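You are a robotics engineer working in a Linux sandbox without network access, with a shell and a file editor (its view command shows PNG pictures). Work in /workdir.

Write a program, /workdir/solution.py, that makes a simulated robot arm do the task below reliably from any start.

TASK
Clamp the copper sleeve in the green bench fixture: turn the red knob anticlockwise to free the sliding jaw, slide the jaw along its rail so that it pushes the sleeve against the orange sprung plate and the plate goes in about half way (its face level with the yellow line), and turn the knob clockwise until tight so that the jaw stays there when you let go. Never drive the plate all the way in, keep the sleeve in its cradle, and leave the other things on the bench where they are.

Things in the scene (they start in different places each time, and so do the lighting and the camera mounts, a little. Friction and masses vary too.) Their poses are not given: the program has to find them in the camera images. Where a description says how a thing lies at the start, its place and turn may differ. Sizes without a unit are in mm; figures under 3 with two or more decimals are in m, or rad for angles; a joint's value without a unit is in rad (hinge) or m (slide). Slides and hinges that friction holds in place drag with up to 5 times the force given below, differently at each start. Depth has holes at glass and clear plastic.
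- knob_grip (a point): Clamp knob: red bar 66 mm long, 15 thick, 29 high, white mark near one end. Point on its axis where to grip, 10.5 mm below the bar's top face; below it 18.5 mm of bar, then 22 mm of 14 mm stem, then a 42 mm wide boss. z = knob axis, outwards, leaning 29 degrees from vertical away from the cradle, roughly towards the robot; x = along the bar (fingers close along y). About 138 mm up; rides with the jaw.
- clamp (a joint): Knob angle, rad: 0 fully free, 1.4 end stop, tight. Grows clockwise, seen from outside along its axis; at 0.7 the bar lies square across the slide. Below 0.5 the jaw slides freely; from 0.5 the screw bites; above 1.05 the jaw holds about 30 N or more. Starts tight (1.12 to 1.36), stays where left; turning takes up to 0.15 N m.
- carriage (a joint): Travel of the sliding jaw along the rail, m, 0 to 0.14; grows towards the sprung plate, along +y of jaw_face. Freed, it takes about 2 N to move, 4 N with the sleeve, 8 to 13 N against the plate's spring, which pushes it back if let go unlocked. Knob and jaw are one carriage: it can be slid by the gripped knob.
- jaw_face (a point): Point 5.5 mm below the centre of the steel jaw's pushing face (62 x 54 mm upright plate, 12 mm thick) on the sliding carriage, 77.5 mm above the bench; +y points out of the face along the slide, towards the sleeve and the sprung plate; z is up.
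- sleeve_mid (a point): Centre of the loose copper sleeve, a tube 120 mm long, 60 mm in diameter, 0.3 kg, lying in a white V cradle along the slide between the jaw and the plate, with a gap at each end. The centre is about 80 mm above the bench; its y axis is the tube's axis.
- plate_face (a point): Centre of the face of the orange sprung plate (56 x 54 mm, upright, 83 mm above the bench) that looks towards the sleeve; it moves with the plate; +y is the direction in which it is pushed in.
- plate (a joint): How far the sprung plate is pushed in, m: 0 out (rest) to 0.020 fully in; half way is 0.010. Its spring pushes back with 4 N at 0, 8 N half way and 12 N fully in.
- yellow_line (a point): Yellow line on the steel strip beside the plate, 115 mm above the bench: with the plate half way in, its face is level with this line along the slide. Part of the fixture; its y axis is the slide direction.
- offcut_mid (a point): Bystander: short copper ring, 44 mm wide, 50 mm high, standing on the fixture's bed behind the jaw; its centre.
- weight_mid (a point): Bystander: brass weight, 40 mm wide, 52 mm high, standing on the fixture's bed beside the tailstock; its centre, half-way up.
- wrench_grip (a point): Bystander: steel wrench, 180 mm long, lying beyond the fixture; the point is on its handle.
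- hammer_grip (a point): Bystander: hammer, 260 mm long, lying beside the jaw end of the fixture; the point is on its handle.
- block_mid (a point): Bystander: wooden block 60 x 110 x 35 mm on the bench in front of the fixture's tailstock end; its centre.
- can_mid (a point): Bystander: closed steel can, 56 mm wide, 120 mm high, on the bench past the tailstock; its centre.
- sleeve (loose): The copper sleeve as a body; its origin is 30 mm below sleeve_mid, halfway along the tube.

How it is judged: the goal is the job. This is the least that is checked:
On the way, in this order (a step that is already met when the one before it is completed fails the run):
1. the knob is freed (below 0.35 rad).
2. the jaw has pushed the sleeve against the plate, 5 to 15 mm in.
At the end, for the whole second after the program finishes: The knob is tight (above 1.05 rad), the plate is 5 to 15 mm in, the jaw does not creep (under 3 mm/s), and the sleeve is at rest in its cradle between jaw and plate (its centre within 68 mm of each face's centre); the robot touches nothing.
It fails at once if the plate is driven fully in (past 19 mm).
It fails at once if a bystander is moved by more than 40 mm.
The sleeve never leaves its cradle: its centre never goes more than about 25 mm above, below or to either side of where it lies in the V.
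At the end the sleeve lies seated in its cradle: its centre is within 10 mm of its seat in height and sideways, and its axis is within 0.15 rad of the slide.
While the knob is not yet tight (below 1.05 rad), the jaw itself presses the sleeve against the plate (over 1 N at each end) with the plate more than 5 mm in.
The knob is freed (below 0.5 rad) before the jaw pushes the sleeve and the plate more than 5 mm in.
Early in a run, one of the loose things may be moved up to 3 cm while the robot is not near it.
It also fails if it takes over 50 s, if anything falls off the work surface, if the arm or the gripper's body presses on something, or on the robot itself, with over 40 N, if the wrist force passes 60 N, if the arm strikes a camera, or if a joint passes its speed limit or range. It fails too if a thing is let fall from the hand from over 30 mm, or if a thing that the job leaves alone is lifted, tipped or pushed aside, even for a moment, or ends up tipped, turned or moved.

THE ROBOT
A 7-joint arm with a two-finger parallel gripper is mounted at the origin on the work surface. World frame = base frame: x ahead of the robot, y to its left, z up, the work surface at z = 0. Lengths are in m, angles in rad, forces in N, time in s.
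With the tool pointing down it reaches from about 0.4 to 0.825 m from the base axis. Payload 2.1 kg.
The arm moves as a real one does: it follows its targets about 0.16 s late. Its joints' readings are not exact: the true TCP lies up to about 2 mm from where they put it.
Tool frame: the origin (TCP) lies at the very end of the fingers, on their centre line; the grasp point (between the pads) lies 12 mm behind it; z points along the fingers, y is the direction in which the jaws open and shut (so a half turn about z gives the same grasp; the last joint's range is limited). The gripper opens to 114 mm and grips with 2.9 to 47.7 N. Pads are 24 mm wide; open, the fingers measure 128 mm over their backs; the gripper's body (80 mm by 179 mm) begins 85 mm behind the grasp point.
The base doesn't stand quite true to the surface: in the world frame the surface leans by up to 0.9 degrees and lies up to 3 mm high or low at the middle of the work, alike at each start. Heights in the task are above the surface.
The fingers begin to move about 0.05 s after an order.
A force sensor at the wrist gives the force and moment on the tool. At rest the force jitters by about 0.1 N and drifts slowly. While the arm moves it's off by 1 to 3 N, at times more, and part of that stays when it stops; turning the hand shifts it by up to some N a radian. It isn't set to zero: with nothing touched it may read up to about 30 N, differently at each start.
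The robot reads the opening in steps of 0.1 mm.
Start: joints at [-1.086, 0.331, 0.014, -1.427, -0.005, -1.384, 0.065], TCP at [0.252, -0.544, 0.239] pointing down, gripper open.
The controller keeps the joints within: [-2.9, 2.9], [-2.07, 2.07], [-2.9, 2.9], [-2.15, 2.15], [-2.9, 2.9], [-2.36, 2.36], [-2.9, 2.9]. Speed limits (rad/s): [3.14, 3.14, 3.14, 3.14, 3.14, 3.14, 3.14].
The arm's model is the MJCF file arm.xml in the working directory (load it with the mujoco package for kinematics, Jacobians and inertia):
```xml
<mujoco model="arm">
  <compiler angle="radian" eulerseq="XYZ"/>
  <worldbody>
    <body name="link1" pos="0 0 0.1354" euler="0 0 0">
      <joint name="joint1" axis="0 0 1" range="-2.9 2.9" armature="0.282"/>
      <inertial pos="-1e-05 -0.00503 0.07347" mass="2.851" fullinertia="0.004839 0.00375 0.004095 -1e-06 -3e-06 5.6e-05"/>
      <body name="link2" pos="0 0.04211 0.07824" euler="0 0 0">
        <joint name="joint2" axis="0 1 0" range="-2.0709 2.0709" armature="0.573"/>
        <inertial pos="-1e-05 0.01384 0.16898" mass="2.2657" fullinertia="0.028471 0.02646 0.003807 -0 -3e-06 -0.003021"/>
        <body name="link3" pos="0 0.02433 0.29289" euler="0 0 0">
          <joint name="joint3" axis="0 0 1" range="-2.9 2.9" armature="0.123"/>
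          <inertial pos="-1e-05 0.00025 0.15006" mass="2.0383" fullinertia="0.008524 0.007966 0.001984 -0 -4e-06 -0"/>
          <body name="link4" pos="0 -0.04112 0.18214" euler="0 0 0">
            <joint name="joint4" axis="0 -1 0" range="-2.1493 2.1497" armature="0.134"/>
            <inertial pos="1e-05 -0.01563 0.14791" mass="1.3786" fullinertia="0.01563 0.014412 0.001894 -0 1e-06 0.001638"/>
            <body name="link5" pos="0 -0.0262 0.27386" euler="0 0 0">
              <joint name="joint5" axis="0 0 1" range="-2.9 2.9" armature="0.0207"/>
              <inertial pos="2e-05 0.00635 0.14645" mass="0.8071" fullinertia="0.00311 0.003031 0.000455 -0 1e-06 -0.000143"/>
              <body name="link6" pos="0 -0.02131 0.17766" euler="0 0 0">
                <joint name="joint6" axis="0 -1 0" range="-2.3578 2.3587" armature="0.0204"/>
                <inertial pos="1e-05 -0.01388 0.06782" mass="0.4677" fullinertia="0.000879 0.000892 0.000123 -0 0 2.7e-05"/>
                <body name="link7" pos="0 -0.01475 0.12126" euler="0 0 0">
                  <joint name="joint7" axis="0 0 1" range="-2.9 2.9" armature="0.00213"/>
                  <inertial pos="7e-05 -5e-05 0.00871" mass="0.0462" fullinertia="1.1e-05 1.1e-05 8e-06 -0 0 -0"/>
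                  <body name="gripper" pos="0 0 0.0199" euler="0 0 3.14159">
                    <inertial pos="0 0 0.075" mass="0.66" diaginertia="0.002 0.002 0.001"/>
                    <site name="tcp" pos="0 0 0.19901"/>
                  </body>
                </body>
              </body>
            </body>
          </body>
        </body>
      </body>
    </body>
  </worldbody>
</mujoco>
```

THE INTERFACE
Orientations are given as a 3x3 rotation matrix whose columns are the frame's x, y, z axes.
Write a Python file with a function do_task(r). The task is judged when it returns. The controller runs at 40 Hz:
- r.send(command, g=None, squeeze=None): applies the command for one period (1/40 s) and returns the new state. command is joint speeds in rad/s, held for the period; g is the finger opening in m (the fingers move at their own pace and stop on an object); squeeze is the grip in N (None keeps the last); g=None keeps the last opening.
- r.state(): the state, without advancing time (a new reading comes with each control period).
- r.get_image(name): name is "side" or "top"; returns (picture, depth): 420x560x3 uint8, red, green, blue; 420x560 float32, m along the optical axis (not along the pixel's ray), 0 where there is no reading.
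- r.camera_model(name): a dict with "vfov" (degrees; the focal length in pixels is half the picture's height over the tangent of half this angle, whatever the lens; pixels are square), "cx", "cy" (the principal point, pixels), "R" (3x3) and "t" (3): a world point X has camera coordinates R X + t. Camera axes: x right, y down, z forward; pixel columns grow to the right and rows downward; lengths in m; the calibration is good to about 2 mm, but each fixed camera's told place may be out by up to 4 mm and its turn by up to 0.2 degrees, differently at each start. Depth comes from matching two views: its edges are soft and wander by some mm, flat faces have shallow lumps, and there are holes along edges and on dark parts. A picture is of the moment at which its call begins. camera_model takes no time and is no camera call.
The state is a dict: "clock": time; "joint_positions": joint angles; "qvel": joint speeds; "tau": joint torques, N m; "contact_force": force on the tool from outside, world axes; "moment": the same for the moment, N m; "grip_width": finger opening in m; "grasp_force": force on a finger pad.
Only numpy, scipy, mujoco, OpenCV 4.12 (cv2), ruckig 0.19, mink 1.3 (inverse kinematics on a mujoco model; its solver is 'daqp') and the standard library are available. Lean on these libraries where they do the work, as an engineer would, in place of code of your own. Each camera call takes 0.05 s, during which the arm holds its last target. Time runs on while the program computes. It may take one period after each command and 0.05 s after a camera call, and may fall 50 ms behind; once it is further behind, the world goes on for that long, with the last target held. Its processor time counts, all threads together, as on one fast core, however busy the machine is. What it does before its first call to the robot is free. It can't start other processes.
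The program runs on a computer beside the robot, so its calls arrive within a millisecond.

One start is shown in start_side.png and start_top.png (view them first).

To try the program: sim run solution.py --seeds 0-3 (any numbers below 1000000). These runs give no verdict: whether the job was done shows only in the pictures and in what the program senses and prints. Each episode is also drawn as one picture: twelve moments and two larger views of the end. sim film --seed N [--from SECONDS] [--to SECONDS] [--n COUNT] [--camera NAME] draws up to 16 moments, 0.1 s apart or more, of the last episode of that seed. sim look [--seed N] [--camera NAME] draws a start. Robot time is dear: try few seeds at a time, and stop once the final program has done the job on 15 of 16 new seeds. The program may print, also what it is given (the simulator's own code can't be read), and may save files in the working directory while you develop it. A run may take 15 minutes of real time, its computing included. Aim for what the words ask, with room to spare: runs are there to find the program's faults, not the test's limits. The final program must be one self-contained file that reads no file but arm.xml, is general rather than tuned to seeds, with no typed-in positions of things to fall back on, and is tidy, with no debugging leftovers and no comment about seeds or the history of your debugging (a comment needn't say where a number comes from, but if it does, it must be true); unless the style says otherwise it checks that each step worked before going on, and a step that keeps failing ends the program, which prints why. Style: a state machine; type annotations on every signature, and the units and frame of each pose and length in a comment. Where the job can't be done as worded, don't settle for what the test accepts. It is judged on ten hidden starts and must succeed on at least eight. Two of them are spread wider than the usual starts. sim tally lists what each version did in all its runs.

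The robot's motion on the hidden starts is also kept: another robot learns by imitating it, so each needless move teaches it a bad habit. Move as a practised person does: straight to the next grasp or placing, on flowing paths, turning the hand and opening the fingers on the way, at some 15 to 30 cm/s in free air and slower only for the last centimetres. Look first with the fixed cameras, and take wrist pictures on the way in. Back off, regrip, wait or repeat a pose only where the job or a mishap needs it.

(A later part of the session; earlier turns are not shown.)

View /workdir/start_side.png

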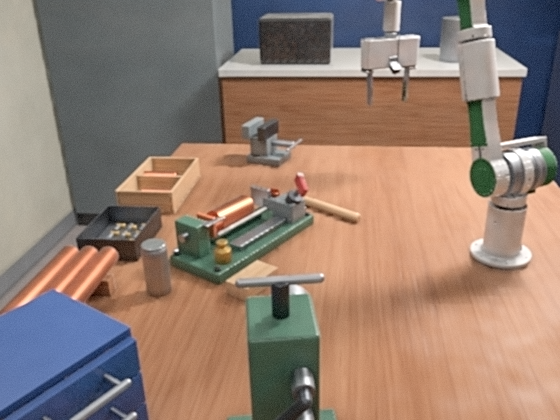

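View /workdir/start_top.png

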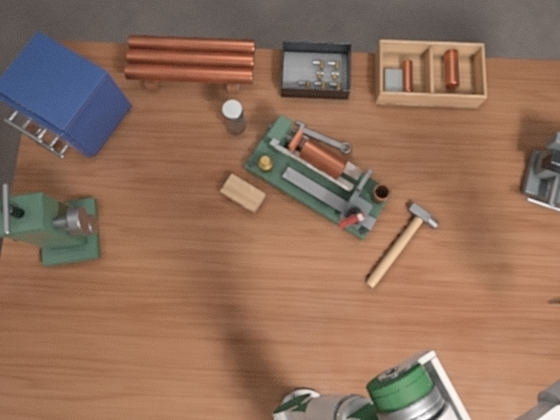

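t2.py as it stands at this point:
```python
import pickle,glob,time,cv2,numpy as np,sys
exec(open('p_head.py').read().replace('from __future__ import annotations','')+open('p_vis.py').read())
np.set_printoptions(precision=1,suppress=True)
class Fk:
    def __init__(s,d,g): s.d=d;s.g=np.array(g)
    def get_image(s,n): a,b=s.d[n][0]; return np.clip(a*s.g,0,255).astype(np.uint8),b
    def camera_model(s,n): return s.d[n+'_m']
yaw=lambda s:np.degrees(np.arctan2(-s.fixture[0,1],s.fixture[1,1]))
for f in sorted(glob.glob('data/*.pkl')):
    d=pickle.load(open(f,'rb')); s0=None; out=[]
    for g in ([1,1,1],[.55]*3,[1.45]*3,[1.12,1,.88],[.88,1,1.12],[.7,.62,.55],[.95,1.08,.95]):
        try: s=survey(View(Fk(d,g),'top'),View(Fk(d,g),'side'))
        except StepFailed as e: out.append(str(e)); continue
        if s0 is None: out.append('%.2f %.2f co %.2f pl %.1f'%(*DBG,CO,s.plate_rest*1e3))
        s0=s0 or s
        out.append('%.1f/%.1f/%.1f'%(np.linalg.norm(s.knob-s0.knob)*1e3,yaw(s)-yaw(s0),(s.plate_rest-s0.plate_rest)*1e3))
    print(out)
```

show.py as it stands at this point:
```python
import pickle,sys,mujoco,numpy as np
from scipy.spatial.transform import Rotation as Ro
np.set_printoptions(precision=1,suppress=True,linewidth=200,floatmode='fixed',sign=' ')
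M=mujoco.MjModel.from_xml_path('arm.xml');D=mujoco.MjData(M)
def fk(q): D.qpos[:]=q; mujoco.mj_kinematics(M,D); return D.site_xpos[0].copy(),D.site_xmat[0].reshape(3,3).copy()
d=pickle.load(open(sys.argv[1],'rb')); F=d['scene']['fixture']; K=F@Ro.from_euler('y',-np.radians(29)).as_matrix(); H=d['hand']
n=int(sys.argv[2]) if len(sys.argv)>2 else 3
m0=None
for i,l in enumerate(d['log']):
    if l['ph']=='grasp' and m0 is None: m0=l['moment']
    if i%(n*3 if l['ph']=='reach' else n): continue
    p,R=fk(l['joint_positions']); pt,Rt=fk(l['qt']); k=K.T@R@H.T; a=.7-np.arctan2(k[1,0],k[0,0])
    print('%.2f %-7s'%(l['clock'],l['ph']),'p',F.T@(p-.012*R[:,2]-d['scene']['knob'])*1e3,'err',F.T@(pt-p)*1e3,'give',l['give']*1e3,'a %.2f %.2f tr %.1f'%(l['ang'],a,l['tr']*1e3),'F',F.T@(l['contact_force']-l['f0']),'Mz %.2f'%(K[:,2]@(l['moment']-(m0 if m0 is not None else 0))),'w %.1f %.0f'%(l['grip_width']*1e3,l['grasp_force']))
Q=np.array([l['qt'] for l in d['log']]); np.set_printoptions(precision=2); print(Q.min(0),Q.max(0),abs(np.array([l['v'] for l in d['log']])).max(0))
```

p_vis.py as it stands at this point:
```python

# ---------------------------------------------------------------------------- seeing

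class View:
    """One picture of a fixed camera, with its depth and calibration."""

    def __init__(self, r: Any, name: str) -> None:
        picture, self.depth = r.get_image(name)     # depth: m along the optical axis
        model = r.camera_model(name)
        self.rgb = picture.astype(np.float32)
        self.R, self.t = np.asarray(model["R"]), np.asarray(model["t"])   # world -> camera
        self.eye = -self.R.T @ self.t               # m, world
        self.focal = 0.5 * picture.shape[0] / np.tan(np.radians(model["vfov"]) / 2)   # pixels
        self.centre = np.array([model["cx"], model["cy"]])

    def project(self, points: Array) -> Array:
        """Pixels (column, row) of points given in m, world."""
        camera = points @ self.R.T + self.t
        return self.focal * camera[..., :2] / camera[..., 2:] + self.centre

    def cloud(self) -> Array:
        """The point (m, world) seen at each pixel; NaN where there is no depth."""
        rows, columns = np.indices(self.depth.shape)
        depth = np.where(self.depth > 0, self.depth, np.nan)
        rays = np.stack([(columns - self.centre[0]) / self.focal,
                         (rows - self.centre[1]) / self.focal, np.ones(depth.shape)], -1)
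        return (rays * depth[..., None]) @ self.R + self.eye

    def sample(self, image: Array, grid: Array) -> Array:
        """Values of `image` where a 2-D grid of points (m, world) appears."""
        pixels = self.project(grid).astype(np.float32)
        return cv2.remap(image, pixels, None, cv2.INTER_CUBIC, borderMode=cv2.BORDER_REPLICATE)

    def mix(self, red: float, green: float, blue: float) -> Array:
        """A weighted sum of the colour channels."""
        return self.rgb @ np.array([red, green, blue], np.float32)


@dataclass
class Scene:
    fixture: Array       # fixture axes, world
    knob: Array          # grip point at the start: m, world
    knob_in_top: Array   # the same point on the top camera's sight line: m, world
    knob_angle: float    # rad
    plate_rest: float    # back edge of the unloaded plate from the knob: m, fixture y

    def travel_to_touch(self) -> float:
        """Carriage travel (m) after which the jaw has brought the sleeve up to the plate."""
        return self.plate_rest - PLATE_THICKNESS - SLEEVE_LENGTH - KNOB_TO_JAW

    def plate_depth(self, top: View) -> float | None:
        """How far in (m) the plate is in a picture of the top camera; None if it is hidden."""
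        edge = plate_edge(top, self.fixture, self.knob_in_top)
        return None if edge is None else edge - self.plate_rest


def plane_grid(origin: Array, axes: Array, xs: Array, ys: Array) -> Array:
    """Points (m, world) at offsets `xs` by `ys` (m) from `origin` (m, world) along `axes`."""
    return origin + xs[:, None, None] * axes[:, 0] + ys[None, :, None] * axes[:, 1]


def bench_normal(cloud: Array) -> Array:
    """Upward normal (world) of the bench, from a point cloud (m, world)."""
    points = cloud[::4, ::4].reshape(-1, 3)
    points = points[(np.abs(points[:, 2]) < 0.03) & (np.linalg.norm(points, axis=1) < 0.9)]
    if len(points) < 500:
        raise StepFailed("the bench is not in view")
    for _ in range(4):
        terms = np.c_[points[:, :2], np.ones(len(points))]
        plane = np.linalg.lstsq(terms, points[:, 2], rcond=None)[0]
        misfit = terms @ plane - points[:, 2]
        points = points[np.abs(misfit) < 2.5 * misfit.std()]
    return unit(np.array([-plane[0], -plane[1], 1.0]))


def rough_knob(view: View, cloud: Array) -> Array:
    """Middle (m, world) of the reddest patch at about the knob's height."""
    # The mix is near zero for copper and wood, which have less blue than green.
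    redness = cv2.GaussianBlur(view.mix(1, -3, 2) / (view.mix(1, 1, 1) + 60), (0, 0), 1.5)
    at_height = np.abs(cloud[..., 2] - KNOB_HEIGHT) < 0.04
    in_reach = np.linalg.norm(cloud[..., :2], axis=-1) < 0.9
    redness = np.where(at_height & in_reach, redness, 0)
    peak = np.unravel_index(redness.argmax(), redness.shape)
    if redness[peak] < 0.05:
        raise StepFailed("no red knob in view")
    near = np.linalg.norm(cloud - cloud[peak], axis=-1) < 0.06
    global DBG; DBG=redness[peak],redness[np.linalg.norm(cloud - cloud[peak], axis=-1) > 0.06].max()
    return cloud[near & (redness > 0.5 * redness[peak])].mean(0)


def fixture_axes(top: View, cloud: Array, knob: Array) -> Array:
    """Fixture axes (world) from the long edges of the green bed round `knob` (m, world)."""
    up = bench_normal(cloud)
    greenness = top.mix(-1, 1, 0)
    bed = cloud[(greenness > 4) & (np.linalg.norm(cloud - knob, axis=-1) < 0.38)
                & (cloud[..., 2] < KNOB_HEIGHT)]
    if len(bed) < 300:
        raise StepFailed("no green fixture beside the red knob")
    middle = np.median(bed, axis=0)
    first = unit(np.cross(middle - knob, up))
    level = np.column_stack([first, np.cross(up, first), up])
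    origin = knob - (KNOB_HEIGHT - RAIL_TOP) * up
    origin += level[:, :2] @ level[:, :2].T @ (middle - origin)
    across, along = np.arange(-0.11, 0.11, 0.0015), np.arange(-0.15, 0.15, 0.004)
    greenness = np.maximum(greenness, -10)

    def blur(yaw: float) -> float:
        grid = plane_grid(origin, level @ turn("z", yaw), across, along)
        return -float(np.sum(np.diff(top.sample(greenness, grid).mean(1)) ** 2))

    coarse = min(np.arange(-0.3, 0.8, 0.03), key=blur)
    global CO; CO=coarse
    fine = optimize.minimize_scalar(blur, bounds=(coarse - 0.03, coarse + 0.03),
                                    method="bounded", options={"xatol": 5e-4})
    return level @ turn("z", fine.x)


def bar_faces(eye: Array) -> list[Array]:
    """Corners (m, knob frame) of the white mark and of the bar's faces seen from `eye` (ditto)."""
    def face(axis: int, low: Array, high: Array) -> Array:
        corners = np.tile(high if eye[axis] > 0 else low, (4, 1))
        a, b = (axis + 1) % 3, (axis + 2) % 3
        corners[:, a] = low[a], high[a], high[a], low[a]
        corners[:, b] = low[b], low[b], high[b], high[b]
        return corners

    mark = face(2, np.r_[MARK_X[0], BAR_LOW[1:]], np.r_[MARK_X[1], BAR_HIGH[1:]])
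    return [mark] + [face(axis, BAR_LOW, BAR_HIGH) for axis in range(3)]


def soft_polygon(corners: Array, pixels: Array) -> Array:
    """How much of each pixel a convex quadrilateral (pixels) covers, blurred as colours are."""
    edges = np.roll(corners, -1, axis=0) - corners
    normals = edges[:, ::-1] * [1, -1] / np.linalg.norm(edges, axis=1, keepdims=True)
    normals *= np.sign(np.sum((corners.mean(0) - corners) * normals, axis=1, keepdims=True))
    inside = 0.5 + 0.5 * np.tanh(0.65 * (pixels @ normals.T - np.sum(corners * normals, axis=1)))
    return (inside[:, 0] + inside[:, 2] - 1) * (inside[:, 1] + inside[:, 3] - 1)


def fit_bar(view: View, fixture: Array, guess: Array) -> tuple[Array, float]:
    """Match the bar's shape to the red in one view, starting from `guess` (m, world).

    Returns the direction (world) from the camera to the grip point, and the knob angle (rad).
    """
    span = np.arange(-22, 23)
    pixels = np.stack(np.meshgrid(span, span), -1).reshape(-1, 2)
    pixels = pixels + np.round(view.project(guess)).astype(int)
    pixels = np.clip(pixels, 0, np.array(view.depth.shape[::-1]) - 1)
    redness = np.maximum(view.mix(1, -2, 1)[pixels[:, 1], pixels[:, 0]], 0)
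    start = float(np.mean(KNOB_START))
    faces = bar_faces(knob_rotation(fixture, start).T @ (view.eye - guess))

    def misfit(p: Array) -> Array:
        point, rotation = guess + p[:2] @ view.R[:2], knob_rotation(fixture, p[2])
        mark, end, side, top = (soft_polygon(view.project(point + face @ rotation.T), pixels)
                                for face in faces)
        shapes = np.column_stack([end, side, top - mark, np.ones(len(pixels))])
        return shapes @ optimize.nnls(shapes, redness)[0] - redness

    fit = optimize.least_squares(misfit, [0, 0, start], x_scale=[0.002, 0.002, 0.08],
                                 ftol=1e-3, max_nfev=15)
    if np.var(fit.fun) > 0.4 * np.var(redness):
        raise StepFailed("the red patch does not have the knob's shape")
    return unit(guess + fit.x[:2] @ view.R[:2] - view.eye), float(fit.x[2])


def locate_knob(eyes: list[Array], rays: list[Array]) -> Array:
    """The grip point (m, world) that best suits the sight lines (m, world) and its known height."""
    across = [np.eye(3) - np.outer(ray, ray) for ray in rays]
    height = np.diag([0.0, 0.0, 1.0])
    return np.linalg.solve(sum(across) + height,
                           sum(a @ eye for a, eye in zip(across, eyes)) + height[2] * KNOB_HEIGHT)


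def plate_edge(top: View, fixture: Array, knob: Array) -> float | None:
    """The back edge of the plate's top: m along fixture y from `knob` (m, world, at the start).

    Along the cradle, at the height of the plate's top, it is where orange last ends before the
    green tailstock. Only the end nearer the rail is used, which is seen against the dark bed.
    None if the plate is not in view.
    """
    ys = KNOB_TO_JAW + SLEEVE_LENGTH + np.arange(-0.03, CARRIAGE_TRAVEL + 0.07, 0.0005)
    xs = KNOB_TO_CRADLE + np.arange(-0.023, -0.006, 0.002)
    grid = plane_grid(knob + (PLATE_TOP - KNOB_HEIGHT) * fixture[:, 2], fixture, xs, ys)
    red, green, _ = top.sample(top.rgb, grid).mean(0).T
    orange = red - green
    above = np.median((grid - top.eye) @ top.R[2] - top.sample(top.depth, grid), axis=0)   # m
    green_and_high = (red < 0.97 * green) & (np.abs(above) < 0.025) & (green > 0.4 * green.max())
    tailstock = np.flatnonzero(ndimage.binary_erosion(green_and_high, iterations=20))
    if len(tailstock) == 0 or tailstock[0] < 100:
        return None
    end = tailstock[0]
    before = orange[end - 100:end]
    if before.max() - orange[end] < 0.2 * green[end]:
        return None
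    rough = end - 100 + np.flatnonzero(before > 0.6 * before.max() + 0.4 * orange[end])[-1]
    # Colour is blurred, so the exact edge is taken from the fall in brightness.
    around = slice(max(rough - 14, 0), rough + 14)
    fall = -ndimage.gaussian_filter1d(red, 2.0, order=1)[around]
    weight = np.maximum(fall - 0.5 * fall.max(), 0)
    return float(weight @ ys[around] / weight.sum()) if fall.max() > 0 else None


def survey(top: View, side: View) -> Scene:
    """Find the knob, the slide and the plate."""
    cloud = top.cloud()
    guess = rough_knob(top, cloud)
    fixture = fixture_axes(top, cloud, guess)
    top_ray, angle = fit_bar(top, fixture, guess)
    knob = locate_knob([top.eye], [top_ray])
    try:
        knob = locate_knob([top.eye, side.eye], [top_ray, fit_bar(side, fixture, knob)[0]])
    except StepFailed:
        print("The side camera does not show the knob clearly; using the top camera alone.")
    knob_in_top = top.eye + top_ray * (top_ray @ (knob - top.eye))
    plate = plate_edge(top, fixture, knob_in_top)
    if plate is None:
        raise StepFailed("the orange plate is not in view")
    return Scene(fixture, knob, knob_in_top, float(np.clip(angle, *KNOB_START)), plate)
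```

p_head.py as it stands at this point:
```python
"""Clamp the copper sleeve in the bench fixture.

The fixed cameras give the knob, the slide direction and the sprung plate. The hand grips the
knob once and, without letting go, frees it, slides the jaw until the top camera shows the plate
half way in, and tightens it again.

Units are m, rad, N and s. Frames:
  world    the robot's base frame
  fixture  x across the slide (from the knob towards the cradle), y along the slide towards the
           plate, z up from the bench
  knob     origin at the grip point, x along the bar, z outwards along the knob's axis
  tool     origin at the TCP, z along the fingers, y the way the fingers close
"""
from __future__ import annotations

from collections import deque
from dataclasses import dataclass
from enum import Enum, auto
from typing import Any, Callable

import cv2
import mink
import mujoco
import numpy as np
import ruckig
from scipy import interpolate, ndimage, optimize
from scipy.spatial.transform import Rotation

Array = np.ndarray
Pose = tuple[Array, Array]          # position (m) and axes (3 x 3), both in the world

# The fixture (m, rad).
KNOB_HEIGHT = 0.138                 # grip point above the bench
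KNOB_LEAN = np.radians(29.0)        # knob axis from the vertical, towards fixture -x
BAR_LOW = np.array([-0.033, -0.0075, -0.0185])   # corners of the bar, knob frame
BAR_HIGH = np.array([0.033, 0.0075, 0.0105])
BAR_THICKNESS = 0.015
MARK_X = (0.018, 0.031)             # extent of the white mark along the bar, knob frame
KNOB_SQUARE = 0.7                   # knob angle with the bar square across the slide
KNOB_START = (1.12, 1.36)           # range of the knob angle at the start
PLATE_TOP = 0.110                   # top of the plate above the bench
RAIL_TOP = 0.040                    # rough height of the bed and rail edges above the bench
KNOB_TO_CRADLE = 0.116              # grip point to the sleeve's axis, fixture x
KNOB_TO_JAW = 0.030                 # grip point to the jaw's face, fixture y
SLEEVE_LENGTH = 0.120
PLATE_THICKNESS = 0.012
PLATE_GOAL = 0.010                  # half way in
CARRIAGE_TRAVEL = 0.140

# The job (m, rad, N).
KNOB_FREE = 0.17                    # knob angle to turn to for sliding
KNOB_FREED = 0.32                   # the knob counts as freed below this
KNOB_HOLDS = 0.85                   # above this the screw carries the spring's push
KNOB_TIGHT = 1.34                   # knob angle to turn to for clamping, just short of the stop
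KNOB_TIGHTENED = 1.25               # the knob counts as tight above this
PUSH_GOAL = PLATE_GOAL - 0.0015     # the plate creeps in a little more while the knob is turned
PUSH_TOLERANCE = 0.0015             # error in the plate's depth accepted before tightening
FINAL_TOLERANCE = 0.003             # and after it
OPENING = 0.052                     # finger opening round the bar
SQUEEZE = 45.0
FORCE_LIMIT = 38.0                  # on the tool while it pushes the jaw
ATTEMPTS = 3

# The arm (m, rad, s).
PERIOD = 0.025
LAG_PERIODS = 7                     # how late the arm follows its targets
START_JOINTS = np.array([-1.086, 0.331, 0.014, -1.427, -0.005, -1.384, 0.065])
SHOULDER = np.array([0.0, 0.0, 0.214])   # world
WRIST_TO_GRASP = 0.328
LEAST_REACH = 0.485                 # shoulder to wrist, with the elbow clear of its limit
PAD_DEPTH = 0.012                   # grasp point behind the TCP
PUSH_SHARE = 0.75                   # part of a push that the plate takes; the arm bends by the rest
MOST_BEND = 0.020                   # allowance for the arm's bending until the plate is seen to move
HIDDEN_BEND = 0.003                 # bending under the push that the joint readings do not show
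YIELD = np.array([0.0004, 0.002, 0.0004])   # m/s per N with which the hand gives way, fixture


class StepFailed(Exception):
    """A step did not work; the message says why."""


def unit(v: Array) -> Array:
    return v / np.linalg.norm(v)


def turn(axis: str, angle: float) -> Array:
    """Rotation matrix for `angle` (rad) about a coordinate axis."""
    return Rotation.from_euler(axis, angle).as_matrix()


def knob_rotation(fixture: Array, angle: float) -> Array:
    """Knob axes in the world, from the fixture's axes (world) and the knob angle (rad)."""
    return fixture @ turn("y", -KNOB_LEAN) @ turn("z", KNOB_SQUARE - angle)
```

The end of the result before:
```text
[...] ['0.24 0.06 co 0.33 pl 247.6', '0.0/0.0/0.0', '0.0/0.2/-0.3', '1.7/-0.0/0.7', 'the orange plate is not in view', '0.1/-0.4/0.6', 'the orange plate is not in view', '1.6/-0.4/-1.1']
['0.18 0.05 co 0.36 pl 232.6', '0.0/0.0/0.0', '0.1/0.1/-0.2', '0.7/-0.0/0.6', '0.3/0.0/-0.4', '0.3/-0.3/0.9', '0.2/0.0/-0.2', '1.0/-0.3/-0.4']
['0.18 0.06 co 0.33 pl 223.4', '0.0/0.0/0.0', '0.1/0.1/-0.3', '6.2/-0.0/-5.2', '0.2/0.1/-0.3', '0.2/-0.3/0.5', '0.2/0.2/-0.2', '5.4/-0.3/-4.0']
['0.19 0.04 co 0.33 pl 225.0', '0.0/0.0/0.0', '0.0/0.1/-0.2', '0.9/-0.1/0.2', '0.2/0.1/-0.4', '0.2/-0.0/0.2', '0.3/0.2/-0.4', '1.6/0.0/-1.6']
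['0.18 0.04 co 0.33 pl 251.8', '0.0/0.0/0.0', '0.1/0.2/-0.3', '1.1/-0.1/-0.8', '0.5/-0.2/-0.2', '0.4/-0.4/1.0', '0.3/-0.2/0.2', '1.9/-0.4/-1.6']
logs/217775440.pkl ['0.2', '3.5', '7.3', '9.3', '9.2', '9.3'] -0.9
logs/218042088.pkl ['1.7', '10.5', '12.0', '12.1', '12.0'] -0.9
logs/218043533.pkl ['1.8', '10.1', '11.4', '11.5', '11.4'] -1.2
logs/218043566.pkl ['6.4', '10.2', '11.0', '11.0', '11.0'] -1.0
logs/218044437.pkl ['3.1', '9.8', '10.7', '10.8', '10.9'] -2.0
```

```bash
cd /workdir; sed -i '/global /d; s/red < 0.97 \* green/red < 1.05 * green/; s/np.arange(-0.3, 0.8, 0.03)/np.arange(-0.1, 0.8, 0.03)/' p_vis.py; sed -i 's/PLATE_GOAL - 0.0015 /PLATE_GOAL - 0.0013 /' p_head.py; sed -i "/out.append('%.2f %.2f co/d" t2.py; OMP_NUM_THREADS=1 python t2.py | grep -c "[a-z]"; rm logs/*; cat p_head.py p_vis.py p_mot.py p_dev.py > dev.py; sim run dev.py --seeds 8-11 | grep -v drawn; python show.py $(ls -t logs/*|head -1) 4 | grep -E "slide|tighten|release" | cut -c1-150
```

```text
0
seed 8: ran (11.01 s, 0.18 s of it while the program computed)
  peaks (forces smoothed over 0.04 s; joint_speed as a share of its limit): {'wrist_N': 19.84, 'joint_speed': 0.72}
  printed:
    knob [0.6049 0.0747 0.1409] yaw 32 a0 1.19 touch 61.3 pitch 0.00 origin 0.5 freed 0.5 [-0.2986  0.243   0.1863]
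    t 6.26 seen -0.4 felt 2.0 ang 0.17 Fy -10.2
    t 6.53 seen 2.8 felt 5.2 ang 0.17 Fy -12.5
    t 6.96 seen 7.8 felt 10.3 ang 0.17 Fy -14.0
    t 8.36 seen 7.7 felt 9.3 ang 1.32 Fy -0.3
    Clamped, with the plate 7.7 mm in.
    logs/218296797.pkl
seed 9: ran (10.38 s, 0.21 s of it while the program computed)
  peaks (forces smoothed over 0.04 s; joint_speed as a share of its limit): {'wrist_N': 12.29, 'joint_speed': 0.26}
  printed:
    knob [0.5177 0.033  0.1348] yaw 5 a0 1.32 touch 70.5 pitch 0.28 origin -3.8 freed -2.7 [-0.7476  0.0363  1.1404]
    t 5.98 seen 4.2 felt 2.3 ang 0.16 Fy -7.7
    t 6.33 seen 7.4 felt 6.2 ang 0.16 Fy -9.4
    t 7.73 seen 8.8 felt 6.8 ang 1.33 Fy -0.0
    Clamped, with the plate 8.9 mm in.
    logs/218292786.pkl
seed 10: ran (9.96 s, 0.13 s of it while the program computed)
  peaks (forces smoothed over 0.04 s; joint_speed as a share of its limit): {'wrist_N': 14.69, 'joint_speed': 0.28}
  printed:
    knob [ 0.5024 -0.091   0.1357] yaw 12 a0 1.24 touch 63.1 pitch 0.40 origin -2.8 freed -2.9 [-0.0013 -0.3165  0.8662]
    t 5.46 seen 2.2 felt 2.2 ang 0.16 Fy -10.9
    t 5.91 seen 8.1 felt 8.2 ang 0.16 Fy -12.5
    t 7.31 seen 9.7 felt 10.2 ang 1.33 Fy 0.6
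    Clamped, with the plate 9.8 mm in.
    logs/218291375.pkl
seed 11: ran (10.38 s, 0.13 s of it while the program computed)
  peaks (forces smoothed over 0.04 s; joint_speed as a share of its limit): {'wrist_N': 13.89, 'joint_speed': 0.34}
  printed:
    knob [ 0.5352 -0.1191  0.1367] yaw -5 a0 1.29 touch 90.2 pitch 0.18 origin -2.1 freed -2.9 [-0.5051  0.0438  1.3741]
    t 5.68 seen 0.8 felt 2.1 ang 0.17 Fy -8.4
    t 5.91 seen 4.8 felt 5.3 ang 0.17 Fy -9.5
    t 6.33 seen 8.5 felt 8.7 ang 0.17 Fy -10.3
    t 7.73 seen 8.4 felt 10.2 ang 1.32 Fy 0.0
    Clamped, with the plate 8.5 mm in.
    logs/218294908.pkl
4 run
4.81 slide   p [-0.5  0.2  0.1] err [ 0.2  0.1  0.1] give [-0.3  0.2  0.2] a 0.17 0.26 tr 0.1 F [-1.9  0.6  0.1] Mz -0.09 w 14.9 45
4.91 slide   p [-0.5  0.1  0.1] err [ 0.1  2.8  0.1] give [-0.3  0.2  0.2] a 0.17 0.20 tr 2.7 F [-1.4 -1.6  1.0] Mz -0.06 w 14.9 45
5.01 slide   p [-0.4  0.1  0.1] err [  0.1  10.4   0.1] give [-0.4  0.2  0.2] a 0.17 0.18 tr 10.2 F [-2.7 -0.6  1.0] Mz -0.04 w 14.9 45
5.11 slide   p [-0.5  1.0  0.2] err [ 0.1 20.2 -0.0] give [-0.4  0.2  0.2] a 0.17 0.18 tr 20.9 F [ 1.9 -3.1 -5.8] Mz -0.04 w 14.9 45
5.21 slide   p [-0.5  6.6  0.2] err [ 0.1 25.7 -0.3] give [-0.3  0.2 -0.0] a 0.17 0.18 tr 31.9 F [ 3.1 -8.3 -6.3] Mz -0.05 w 14.9 45
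5.31 slide   p [-0.4 17.7  0.2] err [ 0.1 25.6 -0.4] give [-0.3  0.2 -0.2] a 0.17 0.18 tr 42.9 F [ 1.8 -6.1 -5.4] Mz -0.05 w 14.9 45
5.41 slide   p [-0.4 28.5  0.2] err [ 0.0 25.8 -0.6] give [-0.3  0.2 -0.3] a 0.17 0.17 tr 53.9 F [ 0.9 -6.3 -4.7] Mz -0.06 w 14.9 45
5.51 slide   p [-0.4 38.6  0.2] err [ 0.0 25.1 -0.7] give [-0.3  0.2 -0.5] a 0.17 0.17 tr 63.3 F [ 1.6 -7.7 -6.1] Mz -0.05 w 14.9 45
5.61 slide   p [-0.3 48.7  0.2] err [-0.0 19.8 -0.9] give [-0.3  0.2 -0.6] a 0.17 0.17 tr 68.0 F [ 0.8 -7.4 -4.5] Mz -0.05 w 14.9 45
5.71 slide   p [-0.3 55.9  0.2] err [-0.0 13.3 -1.0] give [-0.3  0.2 -0.8] a 0.17 0.17 tr 68.9 F [ 1.0 -6.6 -4.6] Mz -0.05 w 14.9 45
5.81 slide   p [-0.3 59.1  0.2] err [-0.0 11.3 -1.1] give [-0.3  0.2 -0.9] a 0.17 0.17 tr 70.0 F [ 1.3 -6.7 -3.4] Mz -0.06 w 14.9 45
5.91 slide   p [-0.3 60.4  0.2] err [-0.1 12.7 -1.1] give [-0.3  0.2 -0.9] a 0.17 0.17 tr 72.7 F [ 0.5 -7.0 -3.4] Mz -0.05 w 14.9 45
6.01 slide   p [-0.3 62.2  0.2] err [-0.1 13.6 -1.2] give [-0.3  0.2 -1.0] a 0.17 0.17 tr 75.4 F [ 0.6 -7.5 -2.9] Mz -0.05 w 14.9 45
6.11 slide   p [-0.3 64.8  0.2] err [-0.1 13.7 -1.3] give [-0.3  0.2 -1.1] a 0.17 0.17 tr 78.1 F [ 0.1 -7.6 -2.7] Mz -0.05 w 14.9 45
6.21 slide   p [-0.3 66.7  0.2] err [-0.1 14.5 -1.4] give [-0.3  0.2 -1.1] a 0.17 0.17 tr 80.8 F [-0.0 -8.5 -3.5] Mz -0.07 w 14.9 45
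6.36 slide   p [-0.3 67.5  0.2] err [-0.1 16.5 -1.5] give [-0.3  0.2 -1.3] a 0.17 0.17 tr 83.5 F [  3.2 -11.3  -6.4] Mz -0.07 w 14.9 45
6.46 slide   p [-0.3 68.8  0.2] err [-0.0 17.9 -1.7] give [-0.2  0.2 -1.5] a 0.17 0.17 tr 86.2 F [  3.3 -12.0  -6.4] Mz -0.08 w 14.9 45
6.61 slide   p [-0.3 71.3  0.2] err [ 0.0 18.1 -1.9] give [-0.2  0.2 -1.7] a 0.17 0.17 tr 88.9 F [  2.8 -12.9  -5.9] Mz -0.06 w 14.9 45
6.71 slide   p [-0.3 72.6  0.2] err [ 0.1 19.4 -2.1] give [-0.1  0.2 -1.8] a 0.17 0.17 tr 91.4 F [  2.9 -13.5  -6.4] Mz -0.05 w 14.9 45
6.81 slide   p [-0.3 74.0  0.2] err [ 0.1 18.7 -2.3] give [-0.1  0.2 -2.0] a 0.17 0.17 tr 92.1 F [  2.2 -13.8  -6.1] Mz -0.04 w 14.9 45
6.91 slide   p [-0.2 75.0  0.2] err [ 0.1 17.7 -2.5] give [-0.0  0.2 -2.2] a 0.17 0.17 tr 92.1 F [  2.4 -14.0  -5.5] Mz -0.03 w 14.9 45
7.06 tighten p [-0.2 75.0  0.2] err [ 0.1 17.6 -2.6] give [ 0.0  0.2 -2.4] a 0.17 0.17 tr 92.1 F [  1.8 -14.0  -5.1] Mz -0.03 w 14.9 45
7.16 tighten p [-0.2 75.0  0.2] err [ 0.2 17.6 -2.7] give [ 0.0  0.2 -2.5] a 0.20 0.17 tr 92.1 F [  1.8 -13.8  -4.8] Mz 0.01 w 15.0 45
7.26 tighten p [-0.2 75.0  0.2] err [ 0.2 17.6 -2.8] give [ 0.0  0.2 -2.6] a 0.28 0.19 tr 92.1 F [  1.4 -13.7  -4.9] Mz 0.04 w 15.0 45
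7.36 tighten p [-0.2 75.0  0.2] err [ 0.1 17.6 -3.0] give [ 0.0  0.2 -2.7] a 0.41 0.25 tr 92.1 F [  1.0 -13.4  -4.1] Mz 0.04 w 15.0 45
7.46 tighten p [-0.2 75.0  0.2] err [ 0.1 17.7 -3.1] give [ 0.0  0.2 -2.8] a 0.55 0.36 tr 92.1 F [  1.1 -13.1  -3.2] Mz 0.05 w 14.9 45
7.56 tighten p [-0.2 74.9  0.2] err [ 0.1 17.7 -3.2] give [ 0.1  0.2 -2.9] a 0.69 0.48 tr 92.1 F [  1.7 -12.8  -3.6] Mz 0.07 w 14.9 45
7.66 tighten p [-0.1 74.8  0.2] err [ 0.1 17.8 -3.3] give [ 0.1  0.2 -3.0] a 0.83 0.62 tr 92.1 F [  1.8 -12.0  -4.2] Mz 0.08 w 14.9 45
7.76 tighten p [-0.1 74.7  0.2] err [ 0.1 17.9 -3.4] give [ 0.1  0.2 -3.1] a 0.97 0.76 tr 92.1 F [  2.2 -12.1  -3.8] Mz 0.08 w 14.9 45
7.86 tighten p [-0.2 74.7  0.3] err [-0.2 15.8 -4.2] give [ 0.1 -0.3 -3.2] a 1.11 0.90 tr 92.1 F [  5.3 -13.1  -6.6] Mz 0.08 w 14.9 45
7.96 tighten p [-0.3 74.4  0.1] err [ 0.2 11.3 -5.3] give [ 0.2 -2.5 -3.3] a 1.24 1.03 tr 90.5 F [ 1.8 -8.8  0.9] Mz 0.09 w 14.9 45
8.06 tighten p [-0.3 74.1 -0.3] err [ 0.5  8.1 -3.6] give [ 0.2 -3.4 -3.1] a 1.32 1.16 tr 86.7 F [-5.8 -1.4 14.3] Mz 0.10 w 14.9 45
8.16 tighten p [-0.3 74.0 -0.5] err [ 0.1  5.3 -2.1] give [-0.0 -3.4 -2.5] a 1.34 1.26 tr 82.7 F [-8.0  1.1 18.3] Mz 0.12 w 14.9 45
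8.26 tighten p [-0.3 74.1 -0.5] err [-0.1  1.2 -1.6] give [-0.2 -3.4 -1.9] a 1.34 1.31 tr 78.7 F [-5.2 -0.6  9.0] Mz 0.11 w 14.9 45
8.36 tighten p [-0.3 74.0 -0.4] err [-0.1 -2.3 -1.3] give [-0.4 -3.4 -1.7] a 1.34 1.32 tr 75.2 F [-2.7 -0.3  5.2] Mz 0.12 w 14.9 45
8.51 release p [-0.4 74.4 -1.0] err [-0.0 -2.8 -0.7] give [-0.4 -3.4 -1.7] a 1.34 1.34 tr 75.2 F [ 0.6  0.4  0.1] Mz 0.00 w 17.7 0
8.61 release p [-0.2 75.1 -1.8] err [-0.3 -3.4  0.1] give [-0.4 -3.4 -1.7] a 1.34 1.34 tr 75.2 F [ 0.1  0.1  0.1] Mz -0.02 w 29.5 0
8.71 release p [-0.3 74.0 -1.9] err [-1.2 -2.3  2.1] give [-0.4 -3.4 -1.7] a 1.34 1.34 tr 75.2 F [-0.2 -0.2 -0.3] Mz 0.01 w 42.7 0
8.81 release p [-0.9 74.0 -1.0] err [-4.4 -2.4  8.1] give [-0.4 -3.4 -1.7] a 1.34 1.34 tr 75.2 F [ 0.6  0.3 -0.1] Mz 0.00 w 50.7 0
8.91 release p [-4.0 72.7  3.7] err [-8.1 -1.1 15.7] give [-0.4 -3.4 -1.7] a 1.34 1.34 tr 75.2 F [-0.2 -0.0 -0.1] Mz 0.01 w 51.8 0
9.01 release p [-9.5 72.1 13.2] err [-10.6  -0.4  20.8] give [-0.4 -3.4 -1.7] a 1.34 1.34 tr 75.2 F [-0.7 -0.1  0.1] Mz -0.00 w 52.0 0
9.11 release p [-16.4  72.0  25.9] err [-11.1  -0.3  21.4] give [-0.4 -3.4 -1.7] a 1.34 1.34 tr 75.2 F [-0.0 -0.9 -0.0] Mz 0.01 w 52.0 0
9.21 release p [-23.6  71.8  39.1] err [-8.8 -0.1 16.9] give [-0.4 -3.4 -1.7] a 1.34 1.34 tr 75.2 F [ 0.0  0.3 -0.6] Mz -0.00 w 52.0 0
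9.31 release p [-29.2  71.7  49.7] err [-4.9  0.0  9.5] give [-0.4 -3.4 -1.7] a 1.34 1.34 tr 75.2 F [-0.3 -0.8 -0.4] Mz 0.01 w 52.0 0
9.41 release p [-32.4  71.7  55.7] err [-1.9 -0.0  3.7] give [-0.4 -3.4 -1.7] a 1.34 1.34 tr 75.2 F [-0.1  0.1 -0.8] Mz 0.00 w 52.0 0
9.51 release p [-33.7  71.9  58.1] err [-0.6 -0.2  1.4] give [-0.4 -3.4 -1.7] a 1.34 1.34 tr 75.2 F [-0.4  0.9 -0.9] Mz 0.01 w 52.0 0
```

```bash
cd /workdir; python - <<'E'
import pickle,numpy as np
np.set_printoptions(precision=2,suppress=True,linewidth=200)
d=pickle.load(open('logs/218296797.pkl','rb'))
for l in d['log'][::6]: print('%.2f'%l['clock'],l['ph'],l['qt'],l['v'],l['qvel'].round(1))
E
```

```bash
cd /workdir; ls -t pics | head -4; cp pics/$(ls -t pics | grep _8.png | head -1) pics/a.png
```

View /workdir/pics/a.png

```text
0.31 reach [-1.09  0.33  0.01 -1.43 -0.   -1.38  0.06] [ 0.02  0.   -0.03  0.    0.01  0.   -0.01] [ 0.  0.  0.  0.  0. -0. -0.]
0.46 reach [-1.08  0.33  0.01 -1.43 -0.   -1.38  0.07] [ 0.09 -0.06 -0.02 -0.09  0.01  0.02  0.07] [ 0. -0. -0. -0. -0.  0.  0.]
0.61 reach [-1.05  0.31  0.01 -1.46 -0.   -1.38  0.1 ] [ 0.23 -0.18 -0.01 -0.23  0.02  0.04  0.27] [ 0.1 -0.1 -0.1 -0.1 -0.   0.   0.1]
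0.76 reach [-1.01  0.27  0.01 -1.5   0.   -1.38  0.17] [ 0.37 -0.25 -0.01 -0.31  0.06 -0.01  0.62] [ 0.3 -0.2  0.  -0.2  0.   0.   0.3]
0.91 reach [-0.94  0.24  0.   -1.55  0.02 -1.38  0.29] [ 0.42 -0.22 -0.01 -0.26  0.13 -0.08  0.92] [ 0.4 -0.2 -0.  -0.3  0.1 -0.   0.7]
1.06 reach [-0.88  0.21  0.   -1.58  0.04 -1.4   0.44] [ 0.4  -0.17 -0.01 -0.2   0.2  -0.11  1.09] [ 0.4 -0.2 -0.  -0.3  0.1 -0.1  0.9]
1.21 reach [-0.83  0.19  0.   -1.61  0.08 -1.41  0.62] [ 0.37 -0.14 -0.   -0.16  0.28 -0.09  1.22] [ 0.4 -0.2 -0.  -0.2  0.2 -0.1  1.1]
1.36 reach [-0.77  0.17  0.   -1.63  0.13 -1.42  0.81] [ 0.35 -0.13 -0.   -0.16  0.34 -0.03  1.32] [ 0.4 -0.1 -0.  -0.2  0.3 -0.1  1.2]
1.51 reach [-0.72  0.15  0.   -1.66  0.18 -1.42  1.01] [ 0.34 -0.14 -0.   -0.19  0.39  0.07  1.38] [ 0.3 -0.1 -0.  -0.2  0.3 -0.   1.3]
1.66 reach [-0.67  0.12  0.   -1.69  0.24 -1.4   1.22] [ 0.34 -0.16 -0.   -0.23  0.41  0.18  1.41] [ 0.3 -0.1 -0.  -0.2  0.4  0.1  1.4]
1.81 reach [-0.62  0.1   0.   -1.73  0.31 -1.36  1.44] [ 0.37 -0.18 -0.   -0.27  0.4   0.31  1.43] [ 0.3 -0.2 -0.  -0.2  0.4  0.2  1.4]
1.96 reach [-0.56  0.07  0.   -1.77  0.36 -1.3   1.65] [ 0.42 -0.19  0.   -0.3   0.35  0.43  1.43] [ 0.4 -0.2  0.  -0.3  0.4  0.3  1.5]
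2.11 reach [-0.49  0.04  0.   -1.82  0.41 -1.23  1.87] [ 0.49 -0.18  0.   -0.3   0.28  0.54  1.43] [ 0.4 -0.2 -0.  -0.3  0.3  0.4  1.4]
2.26 reach [-0.41  0.02  0.   -1.86  0.44 -1.14  2.08] [ 0.57 -0.13  0.   -0.27  0.18  0.62  1.4 ] [ 0.5 -0.2  0.  -0.3  0.3  0.5  1.5]
2.41 reach [-0.31  0.01  0.   -1.89  0.46 -1.04  2.28] [ 0.64 -0.05  0.   -0.22  0.07  0.67  1.36] [ 0.6 -0.1  0.  -0.3  0.2  0.6  1.4]
2.56 reach [-0.21  0.01  0.   -1.92  0.46 -0.94  2.48] [ 0.67  0.06  0.   -0.14 -0.05  0.68  1.26] [ 0.6 -0.   0.  -0.2  0.1  0.7  1.3]
2.71 reach [-0.12  0.03  0.   -1.93  0.45 -0.84  2.65] [ 0.64  0.21  0.   -0.05 -0.12  0.65  1.05] [ 0.7  0.1  0.  -0.1 -0.   0.7  1.2]
2.86 reach [-0.03  0.08  0.   -1.94  0.43 -0.74  2.78] [ 0.5   0.38 -0.    0.01 -0.08  0.6   0.63] [ 0.6  0.2  0.  -0.1 -0.1  0.6  1. ]
3.01 reach [ 0.02  0.14  0.   -1.93  0.43 -0.67  2.82] [ 0.2   0.39 -0.    0.02  0.09  0.41  0.02] [ 0.5  0.4  0.   0.  -0.   0.6  0.5]
3.16 reach [ 0.04  0.18  0.   -1.93  0.45 -0.62  2.81] [ 0.07  0.22 -0.    0.01  0.09  0.21 -0.07] [0.2 0.4 0.  0.  0.1 0.4 0.1]
3.31 reach [ 0.04  0.2   0.   -1.93  0.45 -0.61  2.8 ] [ 0.01  0.04 -0.    0.    0.02  0.04 -0.02] [ 0.1  0.2  0.  -0.   0.1  0.2 -0. ]
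3.46 grasp [ 0.04  0.2   0.   -1.93  0.46 -0.61  2.8 ] [ 0.  0. -0.  0.  0. -0. -0.] [ 0.   0.1 -0.  -0.   0.   0.1 -0. ]
3.61 grasp [ 0.04  0.2   0.   -1.93  0.46 -0.61  2.8 ] [ 0.  0. -0.  0.  0. -0. -0.] [ 0.  0. -0.  0.  0.  0. -0.]
3.76 grasp [ 0.04  0.2   0.   -1.93  0.46 -0.61  2.8 ] [ 0.  0. -0.  0.  0. -0. -0.] [-0.  0. -0.  0.  0.  0. -0.]
3.91 free [ 0.04  0.2   0.   -1.93  0.46 -0.61  2.78] [ 0.    0.   -0.    0.    0.   -0.   -0.32] [ 0. -0. -0.  0.  0.  0. -0.]
4.06 free [ 0.04  0.2   0.   -1.93  0.46 -0.61  2.66] [-0.   -0.    0.   -0.   -0.    0.   -1.19] [-0.   0.  -0.   0.   0.   0.  -0.5]
4.21 free [ 0.04  0.2   0.   -1.93  0.46 -0.61  2.45] [-0.  -0.   0.  -0.  -0.  -0.  -1.4] [-0.  -0.  -0.  -0.   0.  -0.  -1.1]
4.36 free [ 0.04  0.2   0.   -1.93  0.46 -0.61  2.24] [-0.  -0.   0.  -0.  -0.   0.  -1.4] [-0.  -0.   0.   0.   0.  -0.  -1.3]
4.51 free [ 0.04  0.2   0.   -1.93  0.46 -0.61  2.03] [-0.  -0.   0.  -0.  -0.  -0.  -1.4] [-0.  -0.  -0.   0.  -0.  -0.  -1.4]
4.66 free [ 0.04  0.2   0.   -1.93  0.46 -0.61  1.85] [-0.   -0.   -0.   -0.   -0.   -0.   -0.97] [ 0.  -0.   0.  -0.  -0.  -0.  -1.3]
4.81 slide [ 0.04  0.2   0.   -1.93  0.46 -0.61  1.78] [ 0.01 -0.   -0.   -0.   -0.    0.   -0.12] [-0.  -0.   0.  -0.  -0.1 -0.3 -0.8]
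4.96 slide [ 0.05  0.19  0.   -1.94  0.45 -0.6   1.79] [ 0.13 -0.07 -0.   -0.09 -0.06  0.07  0.16] [ 0.   0.  -0.   0.   0.1 -0.  -0.3]
5.11 slide [ 0.08  0.18  0.   -1.96  0.44 -0.59  1.83] [ 0.22 -0.11 -0.   -0.14 -0.11  0.11  0.27] [ 0.1 -0.1 -0.  -0.1 -0.1 -0.   0.1]
5.26 slide [ 0.12  0.16  0.   -1.98  0.42 -0.57  1.87] [ 0.23 -0.1  -0.   -0.13 -0.13  0.11  0.3 ] [ 0.2 -0.1 -0.  -0.1 -0.1  0.1  0.3]
5.41 slide [ 0.15  0.15  0.   -2.    0.4  -0.56  1.92] [ 0.23 -0.1  -0.   -0.13 -0.14  0.1   0.32] [ 0.2 -0.1  0.  -0.1 -0.3  0.1  0.4]
5.56 slide [ 0.18  0.13  0.   -2.01  0.38 -0.54  1.95] [ 0.12 -0.04 -0.   -0.06 -0.08  0.05  0.16] [ 0.2 -0.1 -0.  -0.1 -0.1  0.1  0.3]
5.71 slide [ 0.18  0.13  0.   -2.02  0.38 -0.54  1.96] [ 0.01 -0.   -0.   -0.   -0.    0.    0.  ] [ 0.1 -0.   0.  -0.1 -0.1  0.   0.1]
5.86 slide [ 0.19  0.13  0.   -2.02  0.37 -0.54  1.97] [ 0.06 -0.02 -0.   -0.03 -0.04  0.03  0.08] [ 0.  -0.  -0.  -0.  -0.   0.   0.1]
6.01 slide [ 0.2   0.13  0.   -2.02  0.37 -0.54  1.98] [ 0.06 -0.02 -0.   -0.03 -0.04  0.03  0.09] [ 0.1 -0.  -0.  -0.  -0.   0.   0.1]
6.16 slide [ 0.21  0.12  0.   -2.03  0.36 -0.53  2.  ] [ 0.06 -0.02 -0.   -0.03 -0.04  0.02  0.09] [ 0.1 -0.  -0.  -0.  -0.   0.   0.1]
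6.36 slide [ 0.22  0.12  0.   -2.03  0.35 -0.53  2.01] [ 0.06 -0.02 -0.   -0.03 -0.04  0.03  0.09] [ 0.  -0.  -0.  -0.  -0.   0.   0.1]
6.51 slide [ 0.22  0.12  0.   -2.04  0.35 -0.52  2.02] [ 0.06 -0.02 -0.   -0.03 -0.04  0.03  0.09] [ 0.  -0.  -0.  -0.  -0.   0.   0.1]
6.71 slide [ 0.23  0.12  0.   -2.04  0.34 -0.52  2.04] [ 0.05 -0.01 -0.   -0.02 -0.04  0.02  0.08] [ 0.  -0.  -0.  -0.  -0.   0.   0.1]
6.86 slide [ 0.23  0.12  0.   -2.04  0.34 -0.52  2.04] [ 0.  0. -0. -0.  0.  0. -0.] [ 0. -0. -0. -0. -0.  0.  0.]
7.06 tighten [ 0.24  0.12  0.   -2.04  0.34 -0.52  2.04] [ 0.    0.   -0.   -0.    0.    0.    0.03] [ 0. -0. -0.  0.  0.  0.  0.]
7.21 tighten [ 0.24  0.12 -0.   -2.04  0.34 -0.52  2.1 ] [ 0.    0.   -0.   -0.    0.    0.    0.76] [ 0.  -0.   0.  -0.   0.   0.   0.2]
7.36 tighten [ 0.24  0.12 -0.   -2.04  0.34 -0.52  2.28] [ 0.    0.   -0.   -0.    0.    0.    1.39] [ 0.  -0.  -0.   0.   0.   0.   0.8]
7.51 tighten [ 0.24  0.12 -0.   -2.04  0.34 -0.52  2.49] [ 0.   0.  -0.  -0.   0.   0.   1.4] [ 0.   0.  -0.   0.   0.   0.   1.3]
7.66 tighten [ 0.24  0.12 -0.   -2.04  0.34 -0.52  2.7 ] [ 0.   0.  -0.  -0.   0.   0.   1.4] [ 0.   0.   0.  -0.  -0.   0.   1.4]
7.81 tighten [ 0.3   0.13 -0.08 -2.03  0.38 -0.52  2.87] [ 2.    0.4  -2.4   0.39  1.24 -0.16  0.06] [ 0.   0.  -0.   0.   0.   0.   1.4]
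7.96 tighten [ 0.6   0.21 -0.44 -1.97  0.58 -0.56  2.87] [ 1.96  0.64 -2.4   0.41  1.35 -0.34  0.  ] [ 1.4  0.3 -1.7  0.3  1.  -0.2  0.4]
8.11 tighten [ 0.87  0.32 -0.76 -1.91  0.74 -0.63  2.87] [ 0.79  0.45 -1.04  0.19  0.55 -0.32 -0.  ] [ 1.9  0.6 -2.3  0.4  1.2 -0.4  0.1]
8.26 tighten [ 0.84  0.31 -0.75 -1.91  0.74 -0.63  2.87] [-0.27 -0.06  0.22  0.01 -0.11 -0.    0.  ] [ 0.6  0.3 -0.7  0.1  0.4 -0.2  0. ]
8.46 release [ 0.81  0.31 -0.72 -1.91  0.73 -0.63  2.87] [-0. -0.  0. -0. -0.  0.  0.] [-0.  0.  0.  0. -0. -0.  0.]
8.61 release [ 0.81  0.31 -0.72 -1.91  0.73 -0.63  2.87] [ 0.01 -0.   -0.02  0.    0.   -0.01  0.  ] [-0.  0.  0.  0. -0.  0.  0.]
8.76 release [ 0.84  0.31 -0.75 -1.91  0.73 -0.64  2.87] [ 0.36 -0.01 -0.42  0.04  0.04 -0.16 -0.  ] [ 0.   0.  -0.1  0.  -0.  -0.  -0. ]
8.91 release [ 0.94  0.31 -0.87 -1.9   0.74 -0.68  2.87] [ 0.81  0.02 -0.97  0.09  0.1  -0.36  0.  ] [ 0.4 -0.  -0.5  0.   0.  -0.2  0. ]
9.06 release [ 1.06  0.31 -1.02 -1.88  0.76 -0.74  2.87] [ 0.79  0.06 -0.96  0.09  0.1  -0.37  0.  ] [ 0.8  0.  -0.9  0.1  0.1 -0.3  0. ]
9.21 release [ 1.15  0.32 -1.13 -1.87  0.77 -0.78  2.87] [ 0.35  0.04 -0.43  0.04  0.05 -0.17  0.  ] [ 0.7  0.  -0.8  0.1  0.1 -0.3 -0. ]
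9.36 release [ 1.16  0.32 -1.15 -1.87  0.77 -0.79  2.87] [ 0.02  0.   -0.02  0.    0.   -0.01  0.  ] [ 0.3  0.  -0.4  0.   0.  -0.2  0. ]
9.51 release [ 1.16  0.32 -1.15 -1.87  0.77 -0.79  2.87] [ 0.  0. -0. -0.  0. -0.  0.] [ 0.1  0.  -0.1  0.   0.  -0.  -0. ]
```

```text
film_22_11.png
film_22_10.png
film_22_9.png
film_22_8.png
```

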